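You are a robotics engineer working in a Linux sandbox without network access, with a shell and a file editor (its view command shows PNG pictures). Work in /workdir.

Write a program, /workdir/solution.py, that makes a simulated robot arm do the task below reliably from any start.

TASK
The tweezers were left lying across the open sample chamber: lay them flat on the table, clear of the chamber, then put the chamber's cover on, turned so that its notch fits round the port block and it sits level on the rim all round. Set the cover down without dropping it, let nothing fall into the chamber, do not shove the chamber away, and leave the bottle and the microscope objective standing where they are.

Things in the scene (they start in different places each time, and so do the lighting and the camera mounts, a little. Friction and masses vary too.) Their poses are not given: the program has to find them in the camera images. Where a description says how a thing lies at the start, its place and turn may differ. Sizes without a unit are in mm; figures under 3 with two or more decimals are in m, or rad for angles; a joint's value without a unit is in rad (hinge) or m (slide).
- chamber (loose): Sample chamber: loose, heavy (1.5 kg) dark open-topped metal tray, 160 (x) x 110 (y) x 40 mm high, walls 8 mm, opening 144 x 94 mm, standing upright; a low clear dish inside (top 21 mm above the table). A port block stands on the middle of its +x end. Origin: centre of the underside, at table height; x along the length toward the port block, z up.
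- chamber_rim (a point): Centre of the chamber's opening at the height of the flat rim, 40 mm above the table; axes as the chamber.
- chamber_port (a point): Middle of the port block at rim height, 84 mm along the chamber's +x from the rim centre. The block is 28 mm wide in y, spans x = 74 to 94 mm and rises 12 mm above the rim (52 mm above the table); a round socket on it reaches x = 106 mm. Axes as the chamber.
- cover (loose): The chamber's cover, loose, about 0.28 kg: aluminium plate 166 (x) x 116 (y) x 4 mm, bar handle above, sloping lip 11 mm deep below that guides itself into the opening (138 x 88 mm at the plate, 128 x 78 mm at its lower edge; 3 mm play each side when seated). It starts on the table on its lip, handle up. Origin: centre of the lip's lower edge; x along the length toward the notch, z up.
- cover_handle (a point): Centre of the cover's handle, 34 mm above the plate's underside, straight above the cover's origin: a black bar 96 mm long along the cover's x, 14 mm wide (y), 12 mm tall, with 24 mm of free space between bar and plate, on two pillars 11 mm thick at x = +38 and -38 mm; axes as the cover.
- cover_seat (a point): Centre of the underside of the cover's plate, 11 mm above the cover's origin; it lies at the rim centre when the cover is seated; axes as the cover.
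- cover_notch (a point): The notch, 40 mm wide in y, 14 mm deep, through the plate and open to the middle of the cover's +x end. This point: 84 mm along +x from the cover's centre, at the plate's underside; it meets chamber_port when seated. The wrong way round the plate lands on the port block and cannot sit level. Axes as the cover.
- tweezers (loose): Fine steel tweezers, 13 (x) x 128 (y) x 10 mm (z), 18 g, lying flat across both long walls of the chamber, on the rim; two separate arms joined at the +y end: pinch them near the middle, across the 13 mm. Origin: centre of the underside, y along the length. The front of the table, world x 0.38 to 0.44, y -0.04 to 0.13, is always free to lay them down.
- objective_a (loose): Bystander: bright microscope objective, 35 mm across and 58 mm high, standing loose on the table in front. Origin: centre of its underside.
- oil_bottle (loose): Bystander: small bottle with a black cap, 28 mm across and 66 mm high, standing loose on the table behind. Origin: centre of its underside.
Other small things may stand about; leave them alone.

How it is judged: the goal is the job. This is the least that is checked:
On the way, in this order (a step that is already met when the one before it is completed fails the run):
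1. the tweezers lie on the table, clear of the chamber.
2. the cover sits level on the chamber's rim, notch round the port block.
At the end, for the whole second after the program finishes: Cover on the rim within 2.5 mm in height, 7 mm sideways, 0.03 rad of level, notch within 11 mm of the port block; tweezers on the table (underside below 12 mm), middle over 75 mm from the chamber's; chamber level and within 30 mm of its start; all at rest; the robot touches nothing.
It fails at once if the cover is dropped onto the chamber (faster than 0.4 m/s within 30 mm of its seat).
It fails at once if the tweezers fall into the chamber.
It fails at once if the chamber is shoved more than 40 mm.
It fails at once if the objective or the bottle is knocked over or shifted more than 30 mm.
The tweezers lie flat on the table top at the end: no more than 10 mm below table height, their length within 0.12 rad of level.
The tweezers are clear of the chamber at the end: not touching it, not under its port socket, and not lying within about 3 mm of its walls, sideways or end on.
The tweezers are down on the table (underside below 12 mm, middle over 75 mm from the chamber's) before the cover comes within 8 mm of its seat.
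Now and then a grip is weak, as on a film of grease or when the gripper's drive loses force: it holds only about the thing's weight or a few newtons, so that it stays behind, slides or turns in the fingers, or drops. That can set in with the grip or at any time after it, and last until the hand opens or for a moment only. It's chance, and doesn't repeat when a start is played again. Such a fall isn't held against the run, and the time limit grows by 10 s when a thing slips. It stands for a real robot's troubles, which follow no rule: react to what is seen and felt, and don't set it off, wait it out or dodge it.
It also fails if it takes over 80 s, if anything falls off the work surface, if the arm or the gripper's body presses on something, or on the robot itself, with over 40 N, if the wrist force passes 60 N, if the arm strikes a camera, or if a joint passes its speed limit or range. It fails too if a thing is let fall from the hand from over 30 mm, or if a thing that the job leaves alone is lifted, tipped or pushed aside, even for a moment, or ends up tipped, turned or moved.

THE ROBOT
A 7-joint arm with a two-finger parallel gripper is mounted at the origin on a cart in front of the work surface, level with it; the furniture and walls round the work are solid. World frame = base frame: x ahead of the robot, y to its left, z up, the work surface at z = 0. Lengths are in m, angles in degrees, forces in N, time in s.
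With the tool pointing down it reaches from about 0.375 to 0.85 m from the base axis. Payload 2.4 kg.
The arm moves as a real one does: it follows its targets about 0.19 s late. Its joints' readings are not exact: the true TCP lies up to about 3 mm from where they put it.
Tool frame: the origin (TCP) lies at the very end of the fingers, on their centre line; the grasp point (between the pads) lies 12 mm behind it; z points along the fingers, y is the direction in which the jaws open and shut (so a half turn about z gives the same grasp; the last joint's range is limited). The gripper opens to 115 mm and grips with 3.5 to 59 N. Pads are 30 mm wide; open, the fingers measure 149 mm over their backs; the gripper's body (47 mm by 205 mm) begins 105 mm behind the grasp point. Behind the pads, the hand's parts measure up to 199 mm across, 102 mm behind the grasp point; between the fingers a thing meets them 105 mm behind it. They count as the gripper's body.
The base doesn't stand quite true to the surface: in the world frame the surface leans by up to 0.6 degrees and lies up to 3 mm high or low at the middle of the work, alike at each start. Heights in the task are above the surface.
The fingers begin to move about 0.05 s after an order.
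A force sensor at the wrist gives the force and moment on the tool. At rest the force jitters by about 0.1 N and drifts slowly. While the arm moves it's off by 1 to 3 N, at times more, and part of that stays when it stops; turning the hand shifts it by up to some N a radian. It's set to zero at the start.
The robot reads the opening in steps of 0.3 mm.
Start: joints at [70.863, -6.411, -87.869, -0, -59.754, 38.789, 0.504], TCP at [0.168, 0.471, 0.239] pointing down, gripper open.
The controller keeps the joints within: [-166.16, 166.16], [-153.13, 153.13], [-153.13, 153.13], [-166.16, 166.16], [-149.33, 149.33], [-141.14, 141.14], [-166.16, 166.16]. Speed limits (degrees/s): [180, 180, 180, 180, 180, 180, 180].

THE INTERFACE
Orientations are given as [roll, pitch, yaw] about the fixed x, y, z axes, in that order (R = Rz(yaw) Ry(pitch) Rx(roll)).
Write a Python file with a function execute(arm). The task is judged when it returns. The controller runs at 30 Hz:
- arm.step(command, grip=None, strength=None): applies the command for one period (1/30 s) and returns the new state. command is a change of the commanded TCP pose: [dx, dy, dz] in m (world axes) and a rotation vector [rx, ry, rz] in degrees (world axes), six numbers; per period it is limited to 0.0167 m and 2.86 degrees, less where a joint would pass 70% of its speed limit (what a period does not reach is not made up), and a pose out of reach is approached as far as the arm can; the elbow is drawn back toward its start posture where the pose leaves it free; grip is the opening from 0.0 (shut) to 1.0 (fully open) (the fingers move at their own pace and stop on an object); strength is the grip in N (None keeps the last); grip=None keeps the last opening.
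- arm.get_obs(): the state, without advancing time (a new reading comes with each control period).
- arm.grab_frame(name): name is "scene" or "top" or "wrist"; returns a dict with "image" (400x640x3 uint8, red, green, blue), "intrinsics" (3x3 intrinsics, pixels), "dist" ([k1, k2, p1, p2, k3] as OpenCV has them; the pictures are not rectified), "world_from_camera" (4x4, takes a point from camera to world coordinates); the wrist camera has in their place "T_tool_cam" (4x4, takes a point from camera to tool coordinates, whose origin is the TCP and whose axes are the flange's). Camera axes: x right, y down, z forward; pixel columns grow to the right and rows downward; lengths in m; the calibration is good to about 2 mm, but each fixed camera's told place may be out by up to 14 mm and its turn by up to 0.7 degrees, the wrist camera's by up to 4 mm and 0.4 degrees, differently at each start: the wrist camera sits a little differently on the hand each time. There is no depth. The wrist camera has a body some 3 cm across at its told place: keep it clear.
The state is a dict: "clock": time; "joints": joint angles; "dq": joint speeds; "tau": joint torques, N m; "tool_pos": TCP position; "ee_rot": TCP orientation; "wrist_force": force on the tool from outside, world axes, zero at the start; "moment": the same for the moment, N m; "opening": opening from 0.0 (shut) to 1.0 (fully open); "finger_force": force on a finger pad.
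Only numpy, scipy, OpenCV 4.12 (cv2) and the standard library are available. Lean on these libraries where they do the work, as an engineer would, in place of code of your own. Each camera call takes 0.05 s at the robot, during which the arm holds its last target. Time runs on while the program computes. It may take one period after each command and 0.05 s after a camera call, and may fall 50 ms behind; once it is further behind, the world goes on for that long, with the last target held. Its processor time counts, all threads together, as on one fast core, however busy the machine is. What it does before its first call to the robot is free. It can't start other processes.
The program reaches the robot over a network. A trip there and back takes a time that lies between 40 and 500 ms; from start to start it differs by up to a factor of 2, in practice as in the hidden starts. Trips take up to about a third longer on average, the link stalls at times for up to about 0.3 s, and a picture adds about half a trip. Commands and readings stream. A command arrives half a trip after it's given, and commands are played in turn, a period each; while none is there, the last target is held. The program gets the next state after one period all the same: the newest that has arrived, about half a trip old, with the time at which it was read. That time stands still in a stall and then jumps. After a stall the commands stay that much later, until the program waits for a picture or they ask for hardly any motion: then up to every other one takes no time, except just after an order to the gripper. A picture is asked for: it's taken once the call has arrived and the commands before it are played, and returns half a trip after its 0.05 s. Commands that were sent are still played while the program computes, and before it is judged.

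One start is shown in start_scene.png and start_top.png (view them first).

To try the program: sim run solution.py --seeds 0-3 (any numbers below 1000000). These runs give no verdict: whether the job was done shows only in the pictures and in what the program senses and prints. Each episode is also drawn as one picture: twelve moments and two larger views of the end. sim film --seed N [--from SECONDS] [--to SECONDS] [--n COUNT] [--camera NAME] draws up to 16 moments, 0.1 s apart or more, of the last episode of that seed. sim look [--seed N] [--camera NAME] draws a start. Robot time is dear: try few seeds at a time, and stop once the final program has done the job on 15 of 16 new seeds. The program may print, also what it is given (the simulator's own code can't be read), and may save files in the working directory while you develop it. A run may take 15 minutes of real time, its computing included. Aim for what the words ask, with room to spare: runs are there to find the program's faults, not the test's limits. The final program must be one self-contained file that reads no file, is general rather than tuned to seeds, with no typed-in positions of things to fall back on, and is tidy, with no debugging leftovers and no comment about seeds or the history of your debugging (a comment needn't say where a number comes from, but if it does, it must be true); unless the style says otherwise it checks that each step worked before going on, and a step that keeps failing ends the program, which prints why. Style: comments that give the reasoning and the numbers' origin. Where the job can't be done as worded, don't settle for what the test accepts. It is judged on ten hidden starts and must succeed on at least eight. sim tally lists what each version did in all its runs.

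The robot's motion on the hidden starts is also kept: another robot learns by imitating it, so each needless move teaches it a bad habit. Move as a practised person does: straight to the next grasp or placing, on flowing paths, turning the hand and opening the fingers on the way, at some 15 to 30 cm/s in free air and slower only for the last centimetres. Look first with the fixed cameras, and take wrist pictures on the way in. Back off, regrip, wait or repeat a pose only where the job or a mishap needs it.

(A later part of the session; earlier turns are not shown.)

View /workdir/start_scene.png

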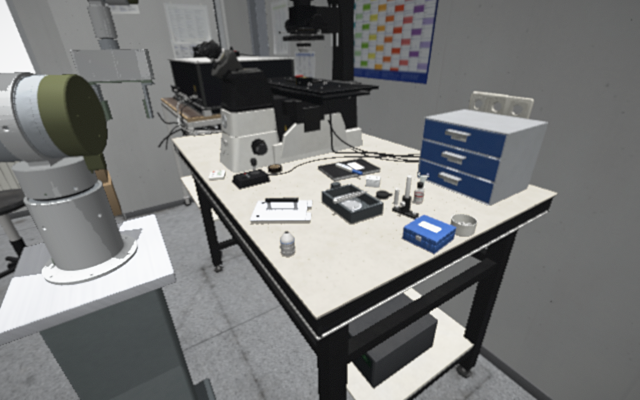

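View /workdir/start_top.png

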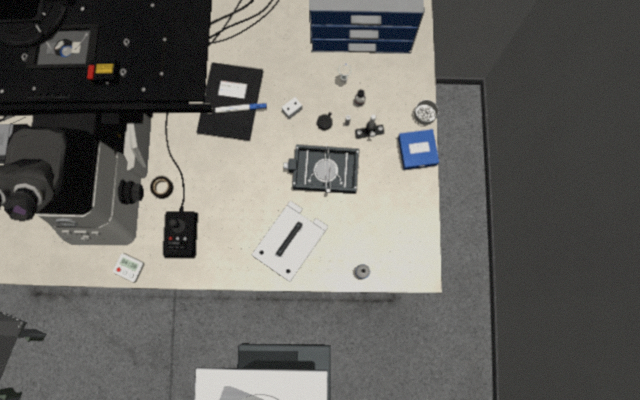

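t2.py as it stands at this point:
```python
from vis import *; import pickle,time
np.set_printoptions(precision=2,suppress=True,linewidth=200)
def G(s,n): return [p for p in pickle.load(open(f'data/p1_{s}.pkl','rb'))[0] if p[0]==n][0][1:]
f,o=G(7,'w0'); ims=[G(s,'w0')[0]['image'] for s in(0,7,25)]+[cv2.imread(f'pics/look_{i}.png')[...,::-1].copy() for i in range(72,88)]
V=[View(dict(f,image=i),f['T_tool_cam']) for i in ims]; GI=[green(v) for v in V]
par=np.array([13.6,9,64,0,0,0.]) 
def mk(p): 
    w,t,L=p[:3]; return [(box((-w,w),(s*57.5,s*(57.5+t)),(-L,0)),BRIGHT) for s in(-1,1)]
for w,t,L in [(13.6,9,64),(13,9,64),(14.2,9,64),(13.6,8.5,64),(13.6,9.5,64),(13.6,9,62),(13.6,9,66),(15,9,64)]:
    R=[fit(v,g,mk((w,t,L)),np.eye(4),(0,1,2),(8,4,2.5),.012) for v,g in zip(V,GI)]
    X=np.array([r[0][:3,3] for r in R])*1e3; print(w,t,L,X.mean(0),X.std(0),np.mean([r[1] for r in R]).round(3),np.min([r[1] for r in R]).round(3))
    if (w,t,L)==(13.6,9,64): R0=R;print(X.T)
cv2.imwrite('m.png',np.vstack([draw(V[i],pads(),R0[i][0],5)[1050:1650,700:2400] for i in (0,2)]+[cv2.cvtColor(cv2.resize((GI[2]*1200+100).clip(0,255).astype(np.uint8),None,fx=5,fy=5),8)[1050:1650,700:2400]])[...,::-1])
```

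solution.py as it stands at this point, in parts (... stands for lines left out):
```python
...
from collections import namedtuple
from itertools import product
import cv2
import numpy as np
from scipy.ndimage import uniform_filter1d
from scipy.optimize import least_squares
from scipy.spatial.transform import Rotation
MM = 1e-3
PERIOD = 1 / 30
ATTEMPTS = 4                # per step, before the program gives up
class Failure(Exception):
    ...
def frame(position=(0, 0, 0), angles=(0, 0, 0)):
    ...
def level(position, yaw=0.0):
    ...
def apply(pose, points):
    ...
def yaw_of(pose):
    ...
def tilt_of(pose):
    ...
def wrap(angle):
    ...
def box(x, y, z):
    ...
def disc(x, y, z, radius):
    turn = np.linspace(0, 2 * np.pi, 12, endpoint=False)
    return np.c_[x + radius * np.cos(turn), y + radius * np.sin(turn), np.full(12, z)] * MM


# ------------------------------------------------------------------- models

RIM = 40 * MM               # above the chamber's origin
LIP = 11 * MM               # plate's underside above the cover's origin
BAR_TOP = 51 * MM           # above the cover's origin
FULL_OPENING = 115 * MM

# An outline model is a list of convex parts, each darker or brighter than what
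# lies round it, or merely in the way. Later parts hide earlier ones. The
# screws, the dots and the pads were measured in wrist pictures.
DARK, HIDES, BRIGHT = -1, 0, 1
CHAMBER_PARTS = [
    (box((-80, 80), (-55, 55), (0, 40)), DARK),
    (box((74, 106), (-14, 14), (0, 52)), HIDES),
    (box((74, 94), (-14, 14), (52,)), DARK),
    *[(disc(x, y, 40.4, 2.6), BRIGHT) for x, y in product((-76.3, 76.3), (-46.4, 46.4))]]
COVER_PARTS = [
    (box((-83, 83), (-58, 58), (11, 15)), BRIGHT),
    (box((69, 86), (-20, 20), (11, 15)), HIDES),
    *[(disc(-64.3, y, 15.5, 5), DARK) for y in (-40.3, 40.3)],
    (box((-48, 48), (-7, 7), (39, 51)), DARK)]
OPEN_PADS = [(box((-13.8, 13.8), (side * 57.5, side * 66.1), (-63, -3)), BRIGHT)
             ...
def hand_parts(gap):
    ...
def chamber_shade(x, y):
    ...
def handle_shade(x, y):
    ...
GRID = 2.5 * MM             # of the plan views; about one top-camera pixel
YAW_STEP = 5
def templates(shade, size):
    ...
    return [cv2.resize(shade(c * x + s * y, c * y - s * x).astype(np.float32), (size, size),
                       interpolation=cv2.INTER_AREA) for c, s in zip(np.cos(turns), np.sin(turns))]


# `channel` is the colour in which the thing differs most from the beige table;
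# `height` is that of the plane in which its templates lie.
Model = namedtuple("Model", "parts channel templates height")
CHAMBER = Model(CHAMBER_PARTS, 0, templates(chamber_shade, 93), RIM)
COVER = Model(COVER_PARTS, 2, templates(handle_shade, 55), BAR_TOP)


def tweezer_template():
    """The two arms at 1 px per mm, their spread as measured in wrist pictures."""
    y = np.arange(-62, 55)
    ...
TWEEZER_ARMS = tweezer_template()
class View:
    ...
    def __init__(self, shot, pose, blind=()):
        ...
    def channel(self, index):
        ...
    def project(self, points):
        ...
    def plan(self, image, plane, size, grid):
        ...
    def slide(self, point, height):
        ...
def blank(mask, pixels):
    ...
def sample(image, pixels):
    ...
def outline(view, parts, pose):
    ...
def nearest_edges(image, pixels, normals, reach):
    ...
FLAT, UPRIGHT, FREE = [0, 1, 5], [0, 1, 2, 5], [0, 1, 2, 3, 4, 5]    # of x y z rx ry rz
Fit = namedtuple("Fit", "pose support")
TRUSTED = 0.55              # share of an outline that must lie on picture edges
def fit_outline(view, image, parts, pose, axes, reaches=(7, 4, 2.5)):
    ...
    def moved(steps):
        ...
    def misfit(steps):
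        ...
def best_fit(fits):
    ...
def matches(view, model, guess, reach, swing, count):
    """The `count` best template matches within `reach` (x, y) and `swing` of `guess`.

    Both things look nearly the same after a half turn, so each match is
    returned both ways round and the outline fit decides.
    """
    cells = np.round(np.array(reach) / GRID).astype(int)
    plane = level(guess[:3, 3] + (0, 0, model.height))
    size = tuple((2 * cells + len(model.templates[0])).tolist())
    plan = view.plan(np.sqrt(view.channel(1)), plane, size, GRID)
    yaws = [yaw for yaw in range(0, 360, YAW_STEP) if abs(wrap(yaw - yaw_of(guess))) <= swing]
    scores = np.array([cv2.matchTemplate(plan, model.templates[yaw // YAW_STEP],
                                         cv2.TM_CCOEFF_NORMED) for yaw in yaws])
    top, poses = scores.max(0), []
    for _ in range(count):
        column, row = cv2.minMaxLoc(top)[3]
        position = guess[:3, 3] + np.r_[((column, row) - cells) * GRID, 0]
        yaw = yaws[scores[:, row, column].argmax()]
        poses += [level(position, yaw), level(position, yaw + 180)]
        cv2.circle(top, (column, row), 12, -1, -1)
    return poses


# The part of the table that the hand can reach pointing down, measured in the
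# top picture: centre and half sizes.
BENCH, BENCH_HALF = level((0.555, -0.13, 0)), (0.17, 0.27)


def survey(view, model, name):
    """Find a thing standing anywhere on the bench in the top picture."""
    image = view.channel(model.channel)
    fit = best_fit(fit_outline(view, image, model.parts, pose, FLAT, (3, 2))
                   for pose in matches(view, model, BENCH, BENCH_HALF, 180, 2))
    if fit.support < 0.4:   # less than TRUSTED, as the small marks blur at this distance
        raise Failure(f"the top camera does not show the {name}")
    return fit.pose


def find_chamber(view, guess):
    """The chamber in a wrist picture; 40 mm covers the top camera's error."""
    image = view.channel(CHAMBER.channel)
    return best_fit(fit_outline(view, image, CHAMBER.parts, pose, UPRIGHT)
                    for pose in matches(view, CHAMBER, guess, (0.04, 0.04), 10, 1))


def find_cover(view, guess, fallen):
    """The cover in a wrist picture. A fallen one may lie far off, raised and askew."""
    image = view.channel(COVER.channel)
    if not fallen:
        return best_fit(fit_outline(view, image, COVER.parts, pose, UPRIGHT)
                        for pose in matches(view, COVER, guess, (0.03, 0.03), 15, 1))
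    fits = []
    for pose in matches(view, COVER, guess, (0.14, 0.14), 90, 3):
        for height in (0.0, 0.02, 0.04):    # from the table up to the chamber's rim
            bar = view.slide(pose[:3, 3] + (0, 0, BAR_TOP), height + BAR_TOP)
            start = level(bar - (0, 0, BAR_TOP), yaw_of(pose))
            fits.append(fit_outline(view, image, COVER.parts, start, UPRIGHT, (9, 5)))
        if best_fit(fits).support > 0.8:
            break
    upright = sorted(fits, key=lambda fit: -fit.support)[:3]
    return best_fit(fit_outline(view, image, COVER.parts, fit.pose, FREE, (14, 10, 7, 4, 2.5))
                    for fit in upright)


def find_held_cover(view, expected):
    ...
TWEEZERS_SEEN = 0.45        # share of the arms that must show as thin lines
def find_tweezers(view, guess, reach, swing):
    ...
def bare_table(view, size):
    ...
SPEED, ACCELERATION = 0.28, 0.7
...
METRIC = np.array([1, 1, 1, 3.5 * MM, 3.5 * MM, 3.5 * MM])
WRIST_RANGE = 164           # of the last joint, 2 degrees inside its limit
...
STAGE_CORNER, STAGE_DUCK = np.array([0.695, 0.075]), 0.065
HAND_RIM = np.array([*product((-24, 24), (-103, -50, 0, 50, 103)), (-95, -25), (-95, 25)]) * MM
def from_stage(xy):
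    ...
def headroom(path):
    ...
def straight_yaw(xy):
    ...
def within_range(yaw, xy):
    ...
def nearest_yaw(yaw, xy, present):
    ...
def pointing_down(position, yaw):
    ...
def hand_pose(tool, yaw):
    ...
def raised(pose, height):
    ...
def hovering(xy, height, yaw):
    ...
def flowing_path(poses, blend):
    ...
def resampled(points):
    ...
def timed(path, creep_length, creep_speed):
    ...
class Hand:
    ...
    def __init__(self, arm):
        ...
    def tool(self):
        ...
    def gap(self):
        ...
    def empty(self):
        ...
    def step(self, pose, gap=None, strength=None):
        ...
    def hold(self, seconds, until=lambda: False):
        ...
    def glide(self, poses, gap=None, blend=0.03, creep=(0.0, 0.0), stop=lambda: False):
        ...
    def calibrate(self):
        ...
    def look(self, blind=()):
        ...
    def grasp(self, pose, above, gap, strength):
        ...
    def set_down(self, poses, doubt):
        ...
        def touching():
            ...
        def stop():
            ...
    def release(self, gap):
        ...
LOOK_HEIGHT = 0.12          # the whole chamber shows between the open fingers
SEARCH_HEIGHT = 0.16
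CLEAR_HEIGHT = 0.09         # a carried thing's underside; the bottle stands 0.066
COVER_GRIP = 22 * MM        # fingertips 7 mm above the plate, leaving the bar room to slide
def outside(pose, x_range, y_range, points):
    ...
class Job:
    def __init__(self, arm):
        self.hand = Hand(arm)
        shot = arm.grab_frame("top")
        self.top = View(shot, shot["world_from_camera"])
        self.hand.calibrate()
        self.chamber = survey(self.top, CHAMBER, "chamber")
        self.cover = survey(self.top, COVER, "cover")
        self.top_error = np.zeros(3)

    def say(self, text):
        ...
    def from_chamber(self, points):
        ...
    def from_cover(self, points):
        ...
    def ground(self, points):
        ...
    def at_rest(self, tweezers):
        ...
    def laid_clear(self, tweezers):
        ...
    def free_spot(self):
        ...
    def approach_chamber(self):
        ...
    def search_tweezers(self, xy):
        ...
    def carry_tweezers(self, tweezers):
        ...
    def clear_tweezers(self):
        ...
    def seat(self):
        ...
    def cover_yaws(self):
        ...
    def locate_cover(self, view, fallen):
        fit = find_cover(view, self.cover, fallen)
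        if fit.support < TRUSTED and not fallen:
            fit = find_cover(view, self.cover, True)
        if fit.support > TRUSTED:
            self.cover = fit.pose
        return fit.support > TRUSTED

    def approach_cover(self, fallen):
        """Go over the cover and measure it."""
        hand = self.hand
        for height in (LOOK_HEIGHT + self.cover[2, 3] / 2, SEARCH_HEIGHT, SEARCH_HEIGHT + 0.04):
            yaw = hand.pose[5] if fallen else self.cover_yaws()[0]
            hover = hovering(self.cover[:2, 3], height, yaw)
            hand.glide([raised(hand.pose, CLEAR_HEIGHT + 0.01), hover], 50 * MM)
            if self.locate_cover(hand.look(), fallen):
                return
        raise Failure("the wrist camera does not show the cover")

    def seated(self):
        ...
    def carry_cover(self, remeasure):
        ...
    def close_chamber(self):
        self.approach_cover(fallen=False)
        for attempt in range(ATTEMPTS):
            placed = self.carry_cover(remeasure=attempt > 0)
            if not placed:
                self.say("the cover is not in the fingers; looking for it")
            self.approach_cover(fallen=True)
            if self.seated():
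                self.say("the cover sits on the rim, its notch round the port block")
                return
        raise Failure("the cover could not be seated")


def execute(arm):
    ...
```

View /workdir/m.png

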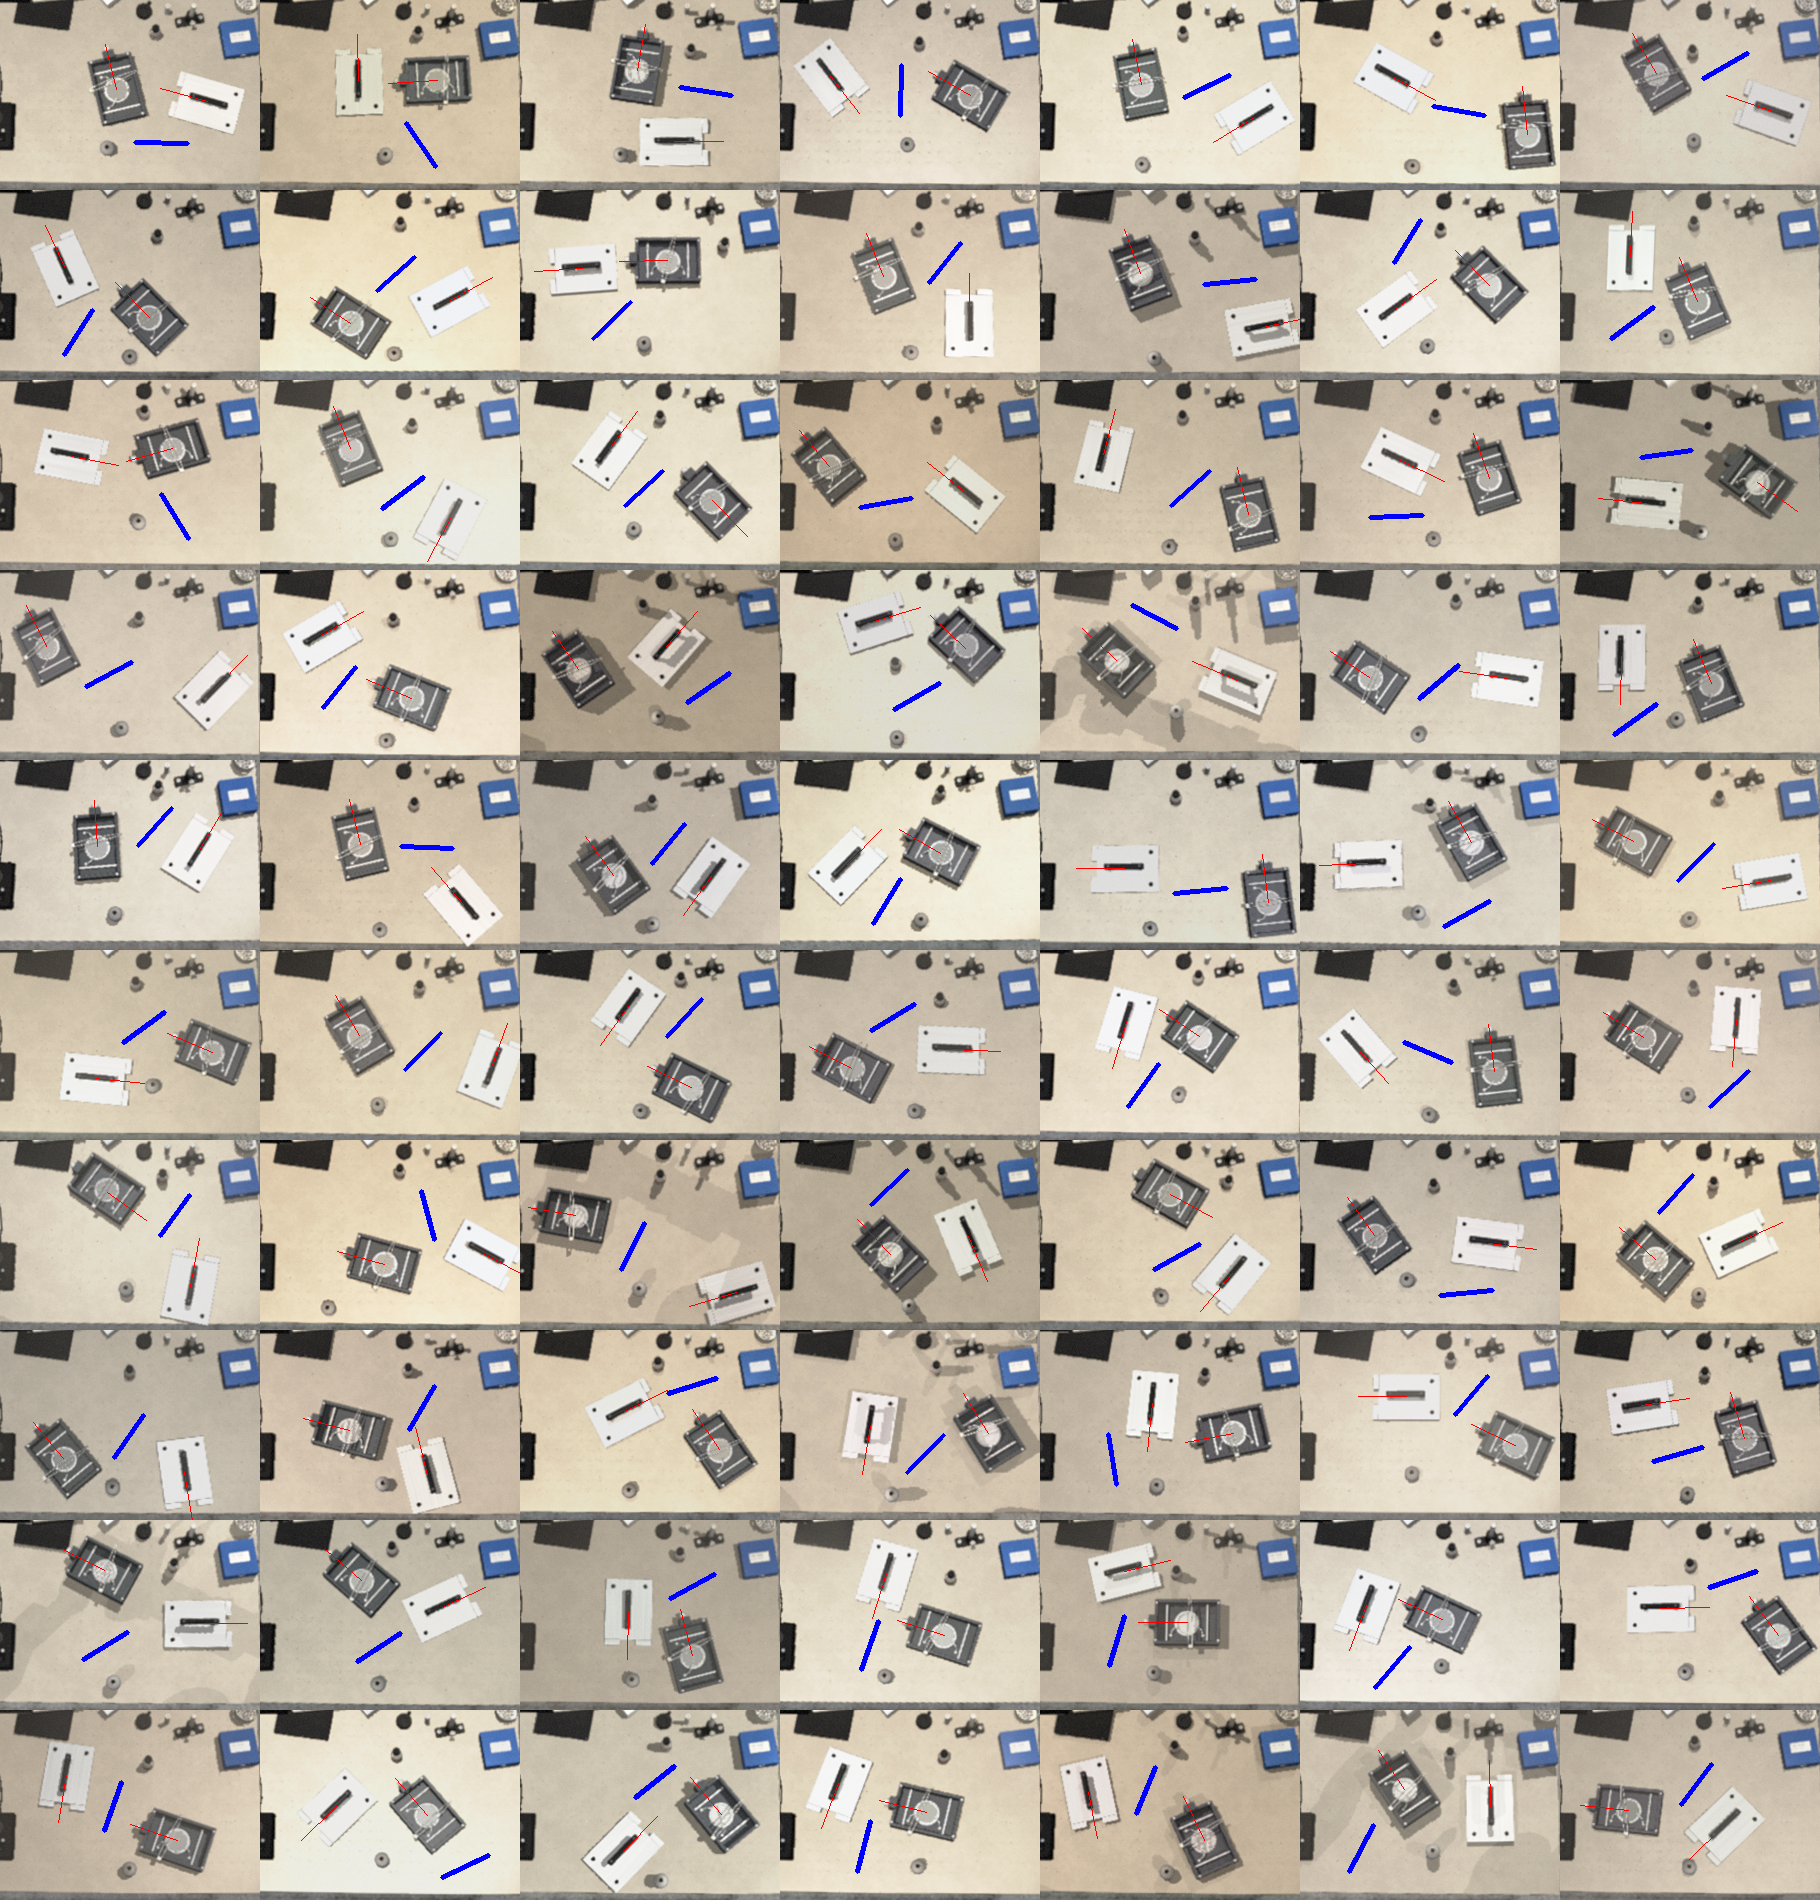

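```bash
cd /workdir; cat > t6.py <<'E'
import pickle,time,numpy as np,cv2,solution as S
from solution import *
np.set_printoptions(precision=2,suppress=True,linewidth=200)
tops=pickle.load(open('data/tops.pkl','rb'))
def ev(view,pose):
    light=np.log(view.channel(0))
    def m(x,y,z): return sample(light,view.project(apply(pose,box(x,y,(z,))))).mean()
    return (m((99,102),(-3,3),42)-m((85,89),(-7,7),52))-(m((99,102),(-30,30),42)-m((85,89),(-30,30),52))
for h,re in((.02,(3,2)),(.02,(5,3,2)),(.025,(4,2))):
  m=CHAMBER._replace(height=h,parts=[p for i,p in enumerate(CHAMBER.parts) if i!=2]); R=[]
  for s,f in tops.items():
    v=View(f,f['world_from_camera'])
    ps=matches(v,m,BENCH,BENCH_HALF,180,2); fs=[fit_outline(v,v.channel(m.channel),m.parts,p,FLAT,re) for p in ps]
    b=best_fit(fs[:2]).pose; b=b if -30<yaw_of(b)<130 else b@level((0,0,0),180)
    R.append([fs[0].support,fs[1].support,fs[2].support,ev(v,b),ev(v,b@level((0,0,0),180)),-30<yaw_of(ps[0])<130,np.linalg.norm(b[:3,3]-ps[0][:3,3])*1e3])
  R=np.array(R);print(h,re,R.min(0),R.max(0),R.mean(0),np.sort(R[:,0])[:5],np.sort(R[:,3]-R[:,4])[:5])
E
OMP_NUM_THREADS=1 python3 t6.py
```

```text
0.02 (3, 2) [ 0.76  0.74  0.    0.24 -0.15  1.    0.3 ] [0.99 0.99 0.46 0.82 0.06 1.   3.15] [ 0.9   0.88  0.11  0.64 -0.01  1.    1.41] [0.76 0.78 0.78 0.78 0.79] [0.23 0.27 0.32 0.4  0.42]
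0.02 (5, 3, 2) [ 0.78  0.75  0.    0.24 -0.15  1.    0.32] [0.99 0.99 0.47 0.82 0.06 1.   3.11] [ 0.9   0.89  0.19  0.64 -0.01  1.    1.4 ] [0.78 0.78 0.78 0.78 0.79] [0.23 0.27 0.32 0.4  0.43]
0.025 (4, 2) [ 0.76  0.73  0.    0.24 -0.14  1.    0.31] [0.99 0.99 0.47 0.83 0.06 1.   4.86] [ 0.9   0.88  0.18  0.64 -0.01  1.    2.25] [0.76 0.78 0.78 0.79 0.8 ] [0.23 0.27 0.33 0.4  0.42]
```

```bash
cd /workdir; python3 - <<'E'
s=open('solution.py').read()
def rep(a,b):
    global s
    assert s.count(a)==1,a
    s=s.replace(a,b)
rep("    (box((74, 94), (-14, 14), (52,)), DARK),\n","")
rep("templates(chamber_shade, 93), RIM)","templates(chamber_shade, 93), RIM / 2)")
rep('''`swing` of `guess`.

    Both things look nearly the same after a half turn, so each match is
    returned both ways round and the outline fit decides.
    """''','''`swing` of `guess`."""''')
rep('''        yaw = yaws[scores[:, row, column].argmax()]
        poses += [level(position, yaw), level(position, yaw + 180)]
''','''        poses.append(level(position, yaws[scores[:, row, column].argmax()]))
''')
a=s.index("def survey(");b=s.index("def find_cover(")
s=s[:a]+'''def both_ways(poses):
    """Each pose and its half turn: the handle alone does not tell where the notch is."""
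    return [pose @ level((0, 0, 0), turn) for pose in poses for turn in (0, 180)]


def survey(view, model, name):
    """Find a thing standing anywhere on the bench in the top picture."""
    image = view.channel(model.channel)
    fit = best_fit(fit_outline(view, image, model.parts, pose, FLAT, (3, 2))
                   for pose in both_ways(matches(view, model, BENCH, BENCH_HALF, 180, 2)))
    if fit.support < TRUSTED:
        raise Failure(f"the top camera does not show the {name}")
    return fit.pose


def port_first(view, chamber):
    """Turn `chamber` so that its +x end is the one with the port.

    There a bright socket follows the dark block. The same step is measured to
    either side and taken off, which cancels the edge of a shadow.
    """
    light = np.log(view.channel(CHAMBER.channel))

    def evidence(pose):
        def shade(*patch):
            return sample(light, view.project(apply(pose, box(*patch)))).mean()
        return (shade((99, 102), (-3, 3), (42,)) - shade((85, 89), (-7, 7), (52,))
                - shade((99, 102), (-30, 30), (42,)) + shade((85, 89), (-30, 30), (52,)))

    return max(both_ways([chamber]), key=evidence)


def find_chamber(view, guess):
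    """The chamber in a wrist picture; 40 mm covers the top camera's error."""
    match = matches(view, CHAMBER, guess, (0.04, 0.04), 10, 1)[0]
    image = view.channel(CHAMBER.channel)
    return fit_outline(view, image, CHAMBER.parts, match, UPRIGHT, (10, 6, 4, 2.5))


'''+s[b:]
rep("for pose in matches(view, COVER, guess, (0.03, 0.03), 15, 1))","for pose in both_ways(matches(view, COVER, guess, (0.03, 0.03), 15, 1)))")
rep('''    for pose in matches(view, COVER, guess, (0.14, 0.14), 90, 3):
        for height in (0.0, 0.02, 0.04):    # from the table up to the chamber's rim
''','''    for match in matches(view, COVER, guess, (0.14, 0.14), 90, 3):
        # It may lie anywhere from the table up to the chamber's rim.
        for pose, height in product(both_ways([match]), (0.0, 0.02, 0.04)):
''')
rep('self.chamber = survey(self.top, CHAMBER, "chamber")','self.chamber = port_first(self.top, survey(self.top, CHAMBER, "chamber"))')
rep('''            self.approach_cover(fallen=True)
            if self.seated''','''            self.approach_cover(fallen=not placed, turn=False)
            if self.seated''')
rep("def approach_cover(self, fallen):","def approach_cover(self, fallen, turn):")
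rep("yaw = hand.pose[5] if fallen else self.cover_yaws()[0]","yaw = self.cover_yaws()[0] if turn else hand.pose[5]")
rep("self.approach_cover(fallen=False)","self.approach_cover(fallen=False, turn=True)")
open('solution.py','w').write(s)
E
cat > t7.py <<'E'
import pickle,time,numpy as np,cv2
from solution import *
np.set_printoptions(precision=1,suppress=True,linewidth=200)
for s in (0,7,25):
    P={p[0]:p[1:] for p in pickle.load(open(f'data/p1_{s}.pkl','rb'))[0]}
    class A:
        def get_obs(_): return P['w0'][1]
        def grab_frame(_,n): return P[{'top':'top','wrist':'w0'}[n]][0]
    t=time.time();j=Job(A());print(s,time.time()-t,j.hand.mount[:3,3]*1e3,j.chamber[:3,3]*1e3,yaw_of(j.chamber))
    def V(n):
        f,o=P[n];T=frame(o['tool_pos'],o['ee_rot']);return View(f,T@j.hand.mount,[apply(T,p) for p in hand_parts(o['opening']*.115)])
    def sh(n,f,t): print('  ',n,f.pose[:3,3]*1e3,round(yaw_of(f.pose),1),round(tilt_of(f.pose),1),round(f.support,2),'t',round(time.time()-t,2))
    for n in('ch15','ch9','chb'):
        v=V(n);t=time.time();f=find_chamber(v,j.chamber);sh(n,f,t)
        t=time.time();sh('  tw',find_tweezers(v,f.pose@frame((0,0,RIM)),.05,30),t)
    t=time.time();sh('  tw wide',find_tweezers(V('ch15'),level((*f.pose[:2,3],.02)),.12,90),t)
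    t=time.time();sh('  tw none',find_tweezers(V('cv12'),level((*j.cover[:2,3],.02)),.12,90),t)
    for n in('cv12','cv8'):
      for fl in (0,1):
        t=time.time();sh(n,find_cover(V(n),j.cover,fl),t)
E
OMP_NUM_THREADS=1 python3 t7.py
```

```text
0 0.20664501190185547 [ -80.    -5.5 -191.5] [576.5 -80.1   0. ] 13.66803841727956
   ch15 [566.5 -79.8   1.5] 14.2 0.0 0.99 t 0.02
     tw [582.9 -72.4  41.5] 24.2 0.0 0.69 t 0.06
   ch9 [566.6 -79.7   2. ] 14.3 0.0 1.0 t 0.02
     tw [583.  -72.3  42. ] 24.3 0.0 0.74 t 0.06
   chb [565.8 -81.7   2.4] 14.3 0.0 0.98 t 0.02
     tw [581.  -71.6  42.4] 24.3 0.0 0.72 t 0.06
     tw wide [581.2 -63.1  20. ] 26.0 0.0 0.56 t 0.41
     tw none [ 535.7 -301.7   20. ] -16.0 0.0 0.32 t 0.39
   cv12 [ 536.1 -301.7    0.2] 73.9 0.0 0.95 t 0.03
   cv12 [ 536.1 -301.7    0.3] 73.9 0.0 0.95 t 0.13
   cv8 [ 536.2 -301.7    0.7] 73.9 0.0 0.96 t 0.03
   cv8 [ 536.2 -301.7    0.7] 73.9 0.2 0.96 t 0.14
7 0.18599724769592285 [ -76.4   -8.9 -192.5] [ 475.2 -157.9    0. ] 44.161076218512456
   ch15 [ 470.1 -159.6    0.1] 43.9 0.0 0.98 t 0.02
     tw [ 468.  -158.6   40.1] 37.9 0.0 0.71 t 0.06
   ch9 [ 470.1 -159.2    0.7] 44.0 0.0 0.99 t 0.02
     tw [ 453.3 -139.3   40.7] -142.0 0.0 0.79 t 0.06
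   chb [ 470.6 -160.     1.4] 44.0 0.0 0.97 t 0.02
     tw [ 470.6 -160.    41.4] 38.0 0.0 0.77 t 0.06
     tw wide [ 469.  -161.2   20. ] 36.0 0.0 0.65 t 0.41
     tw none [655.8  78.   20. ] -156.0 0.0 0.36 t 0.41
   cv12 [596.2  49.2   2.3] 24.6 0.0 0.95 t 0.03
   cv12 [596.8  49.6   0.5] 24.6 2.3 0.99 t 0.16
   cv8 [596.   49.4   2.9] 24.5 0.0 0.95 t 0.03
   cv8 [596.2  49.4   2.6] 24.5 0.8 0.95 t 0.23
25 0.19775962829589844 [ -79.4  -10.3 -192.2] [548.7  17.2   0. ] 47.06139247478541
   ch15 [561.6  19.1   2.3] 46.7 0.0 1.0 t 0.02
     tw [550.8  14.5  42.3] 42.7 0.0 0.75 t 0.07
   ch9 [561.4  19.2   2.6] 46.7 0.0 1.0 t 0.02
     tw [553.3  11.7  42.6] 42.7 0.0 0.76 t 0.06
   chb [561.2  17.9   4. ] 46.6 0.0 1.0 t 0.02
     tw [545.   19.3  44. ] 42.6 0.0 0.78 t 0.06
     tw wide [540.1  23.9  20. ] 44.0 0.0 0.63 t 0.38
     tw none [ 516.7 -244.7   20. ] -20.0 0.0 0.32 t 0.37
   cv12 [ 512.4 -279.7    0.3] 66.9 0.0 0.94 t 0.03
   cv12 [ 512.6 -279.8    0.3] 66.9 0.7 0.95 t 0.15
   cv8 [ 512.6 -279.6    0.9] 66.8 0.0 0.89 t 0.03
   cv8 [ 512.7 -279.6    0.9] 66.9 0.4 0.95 t 0.14
```

```bash
cd /workdir; cat > t8.py <<'E'
import pickle,time,numpy as np,cv2
from solution import *
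rows=[[],[]]
for s in (0,7,25):
    P={p[0]:p[1:] for p in pickle.load(open(f'data/p1_{s}.pkl','rb'))[0]}
    class A:
        def get_obs(_): return P['w0'][1]
        def grab_frame(_,n): return P[{'top':'top','wrist':'w0'}[n]][0]
    j=Job(A())
    def V(n):
        f,o=P[n];T=frame(o['tool_pos'],o['ee_rot']);return View(f,T@j.hand.mount,[apply(T,p) for p in hand_parts(o['opening']*.115)])
    v=V('ch15');f=find_chamber(v,j.chamber);tw=find_tweezers(v,f.pose@frame((0,0,RIM)),.05,30).pose
    for n in('ch15','ch9','chb'):
        v=V(n);pl=tw@level((0,0,.007))
        rows[0].append((255*(v.plan(v.rgb,pl,(200,850),.0002)/270)**.8*1.2).clip(0,255))
        plan=cv2.blur(v.plan(np.log(v.channel(1)),pl,(40,170),MM),(1,5));left, right = plan - np.roll(plan, 2, 1), plan - np.roll(plan, -2, 1)
        im=np.dstack([np.minimum(left,right),0*left,-np.maximum(left,right)])/.1
        rows[1].append(cv2.resize(im.clip(0,1)*255,None,fx=5,fy=5,interpolation=0))
im=np.vstack([np.hstack(r) for r in rows]).astype(np.uint8)
for y in (105,745): im[y,::4]=(0,255,0); im[850+y,::4]=(0,255,0)
cv2.imwrite('m.png',im[...,::-1])
E
python3 t8.py
```

View /workdir/m.png

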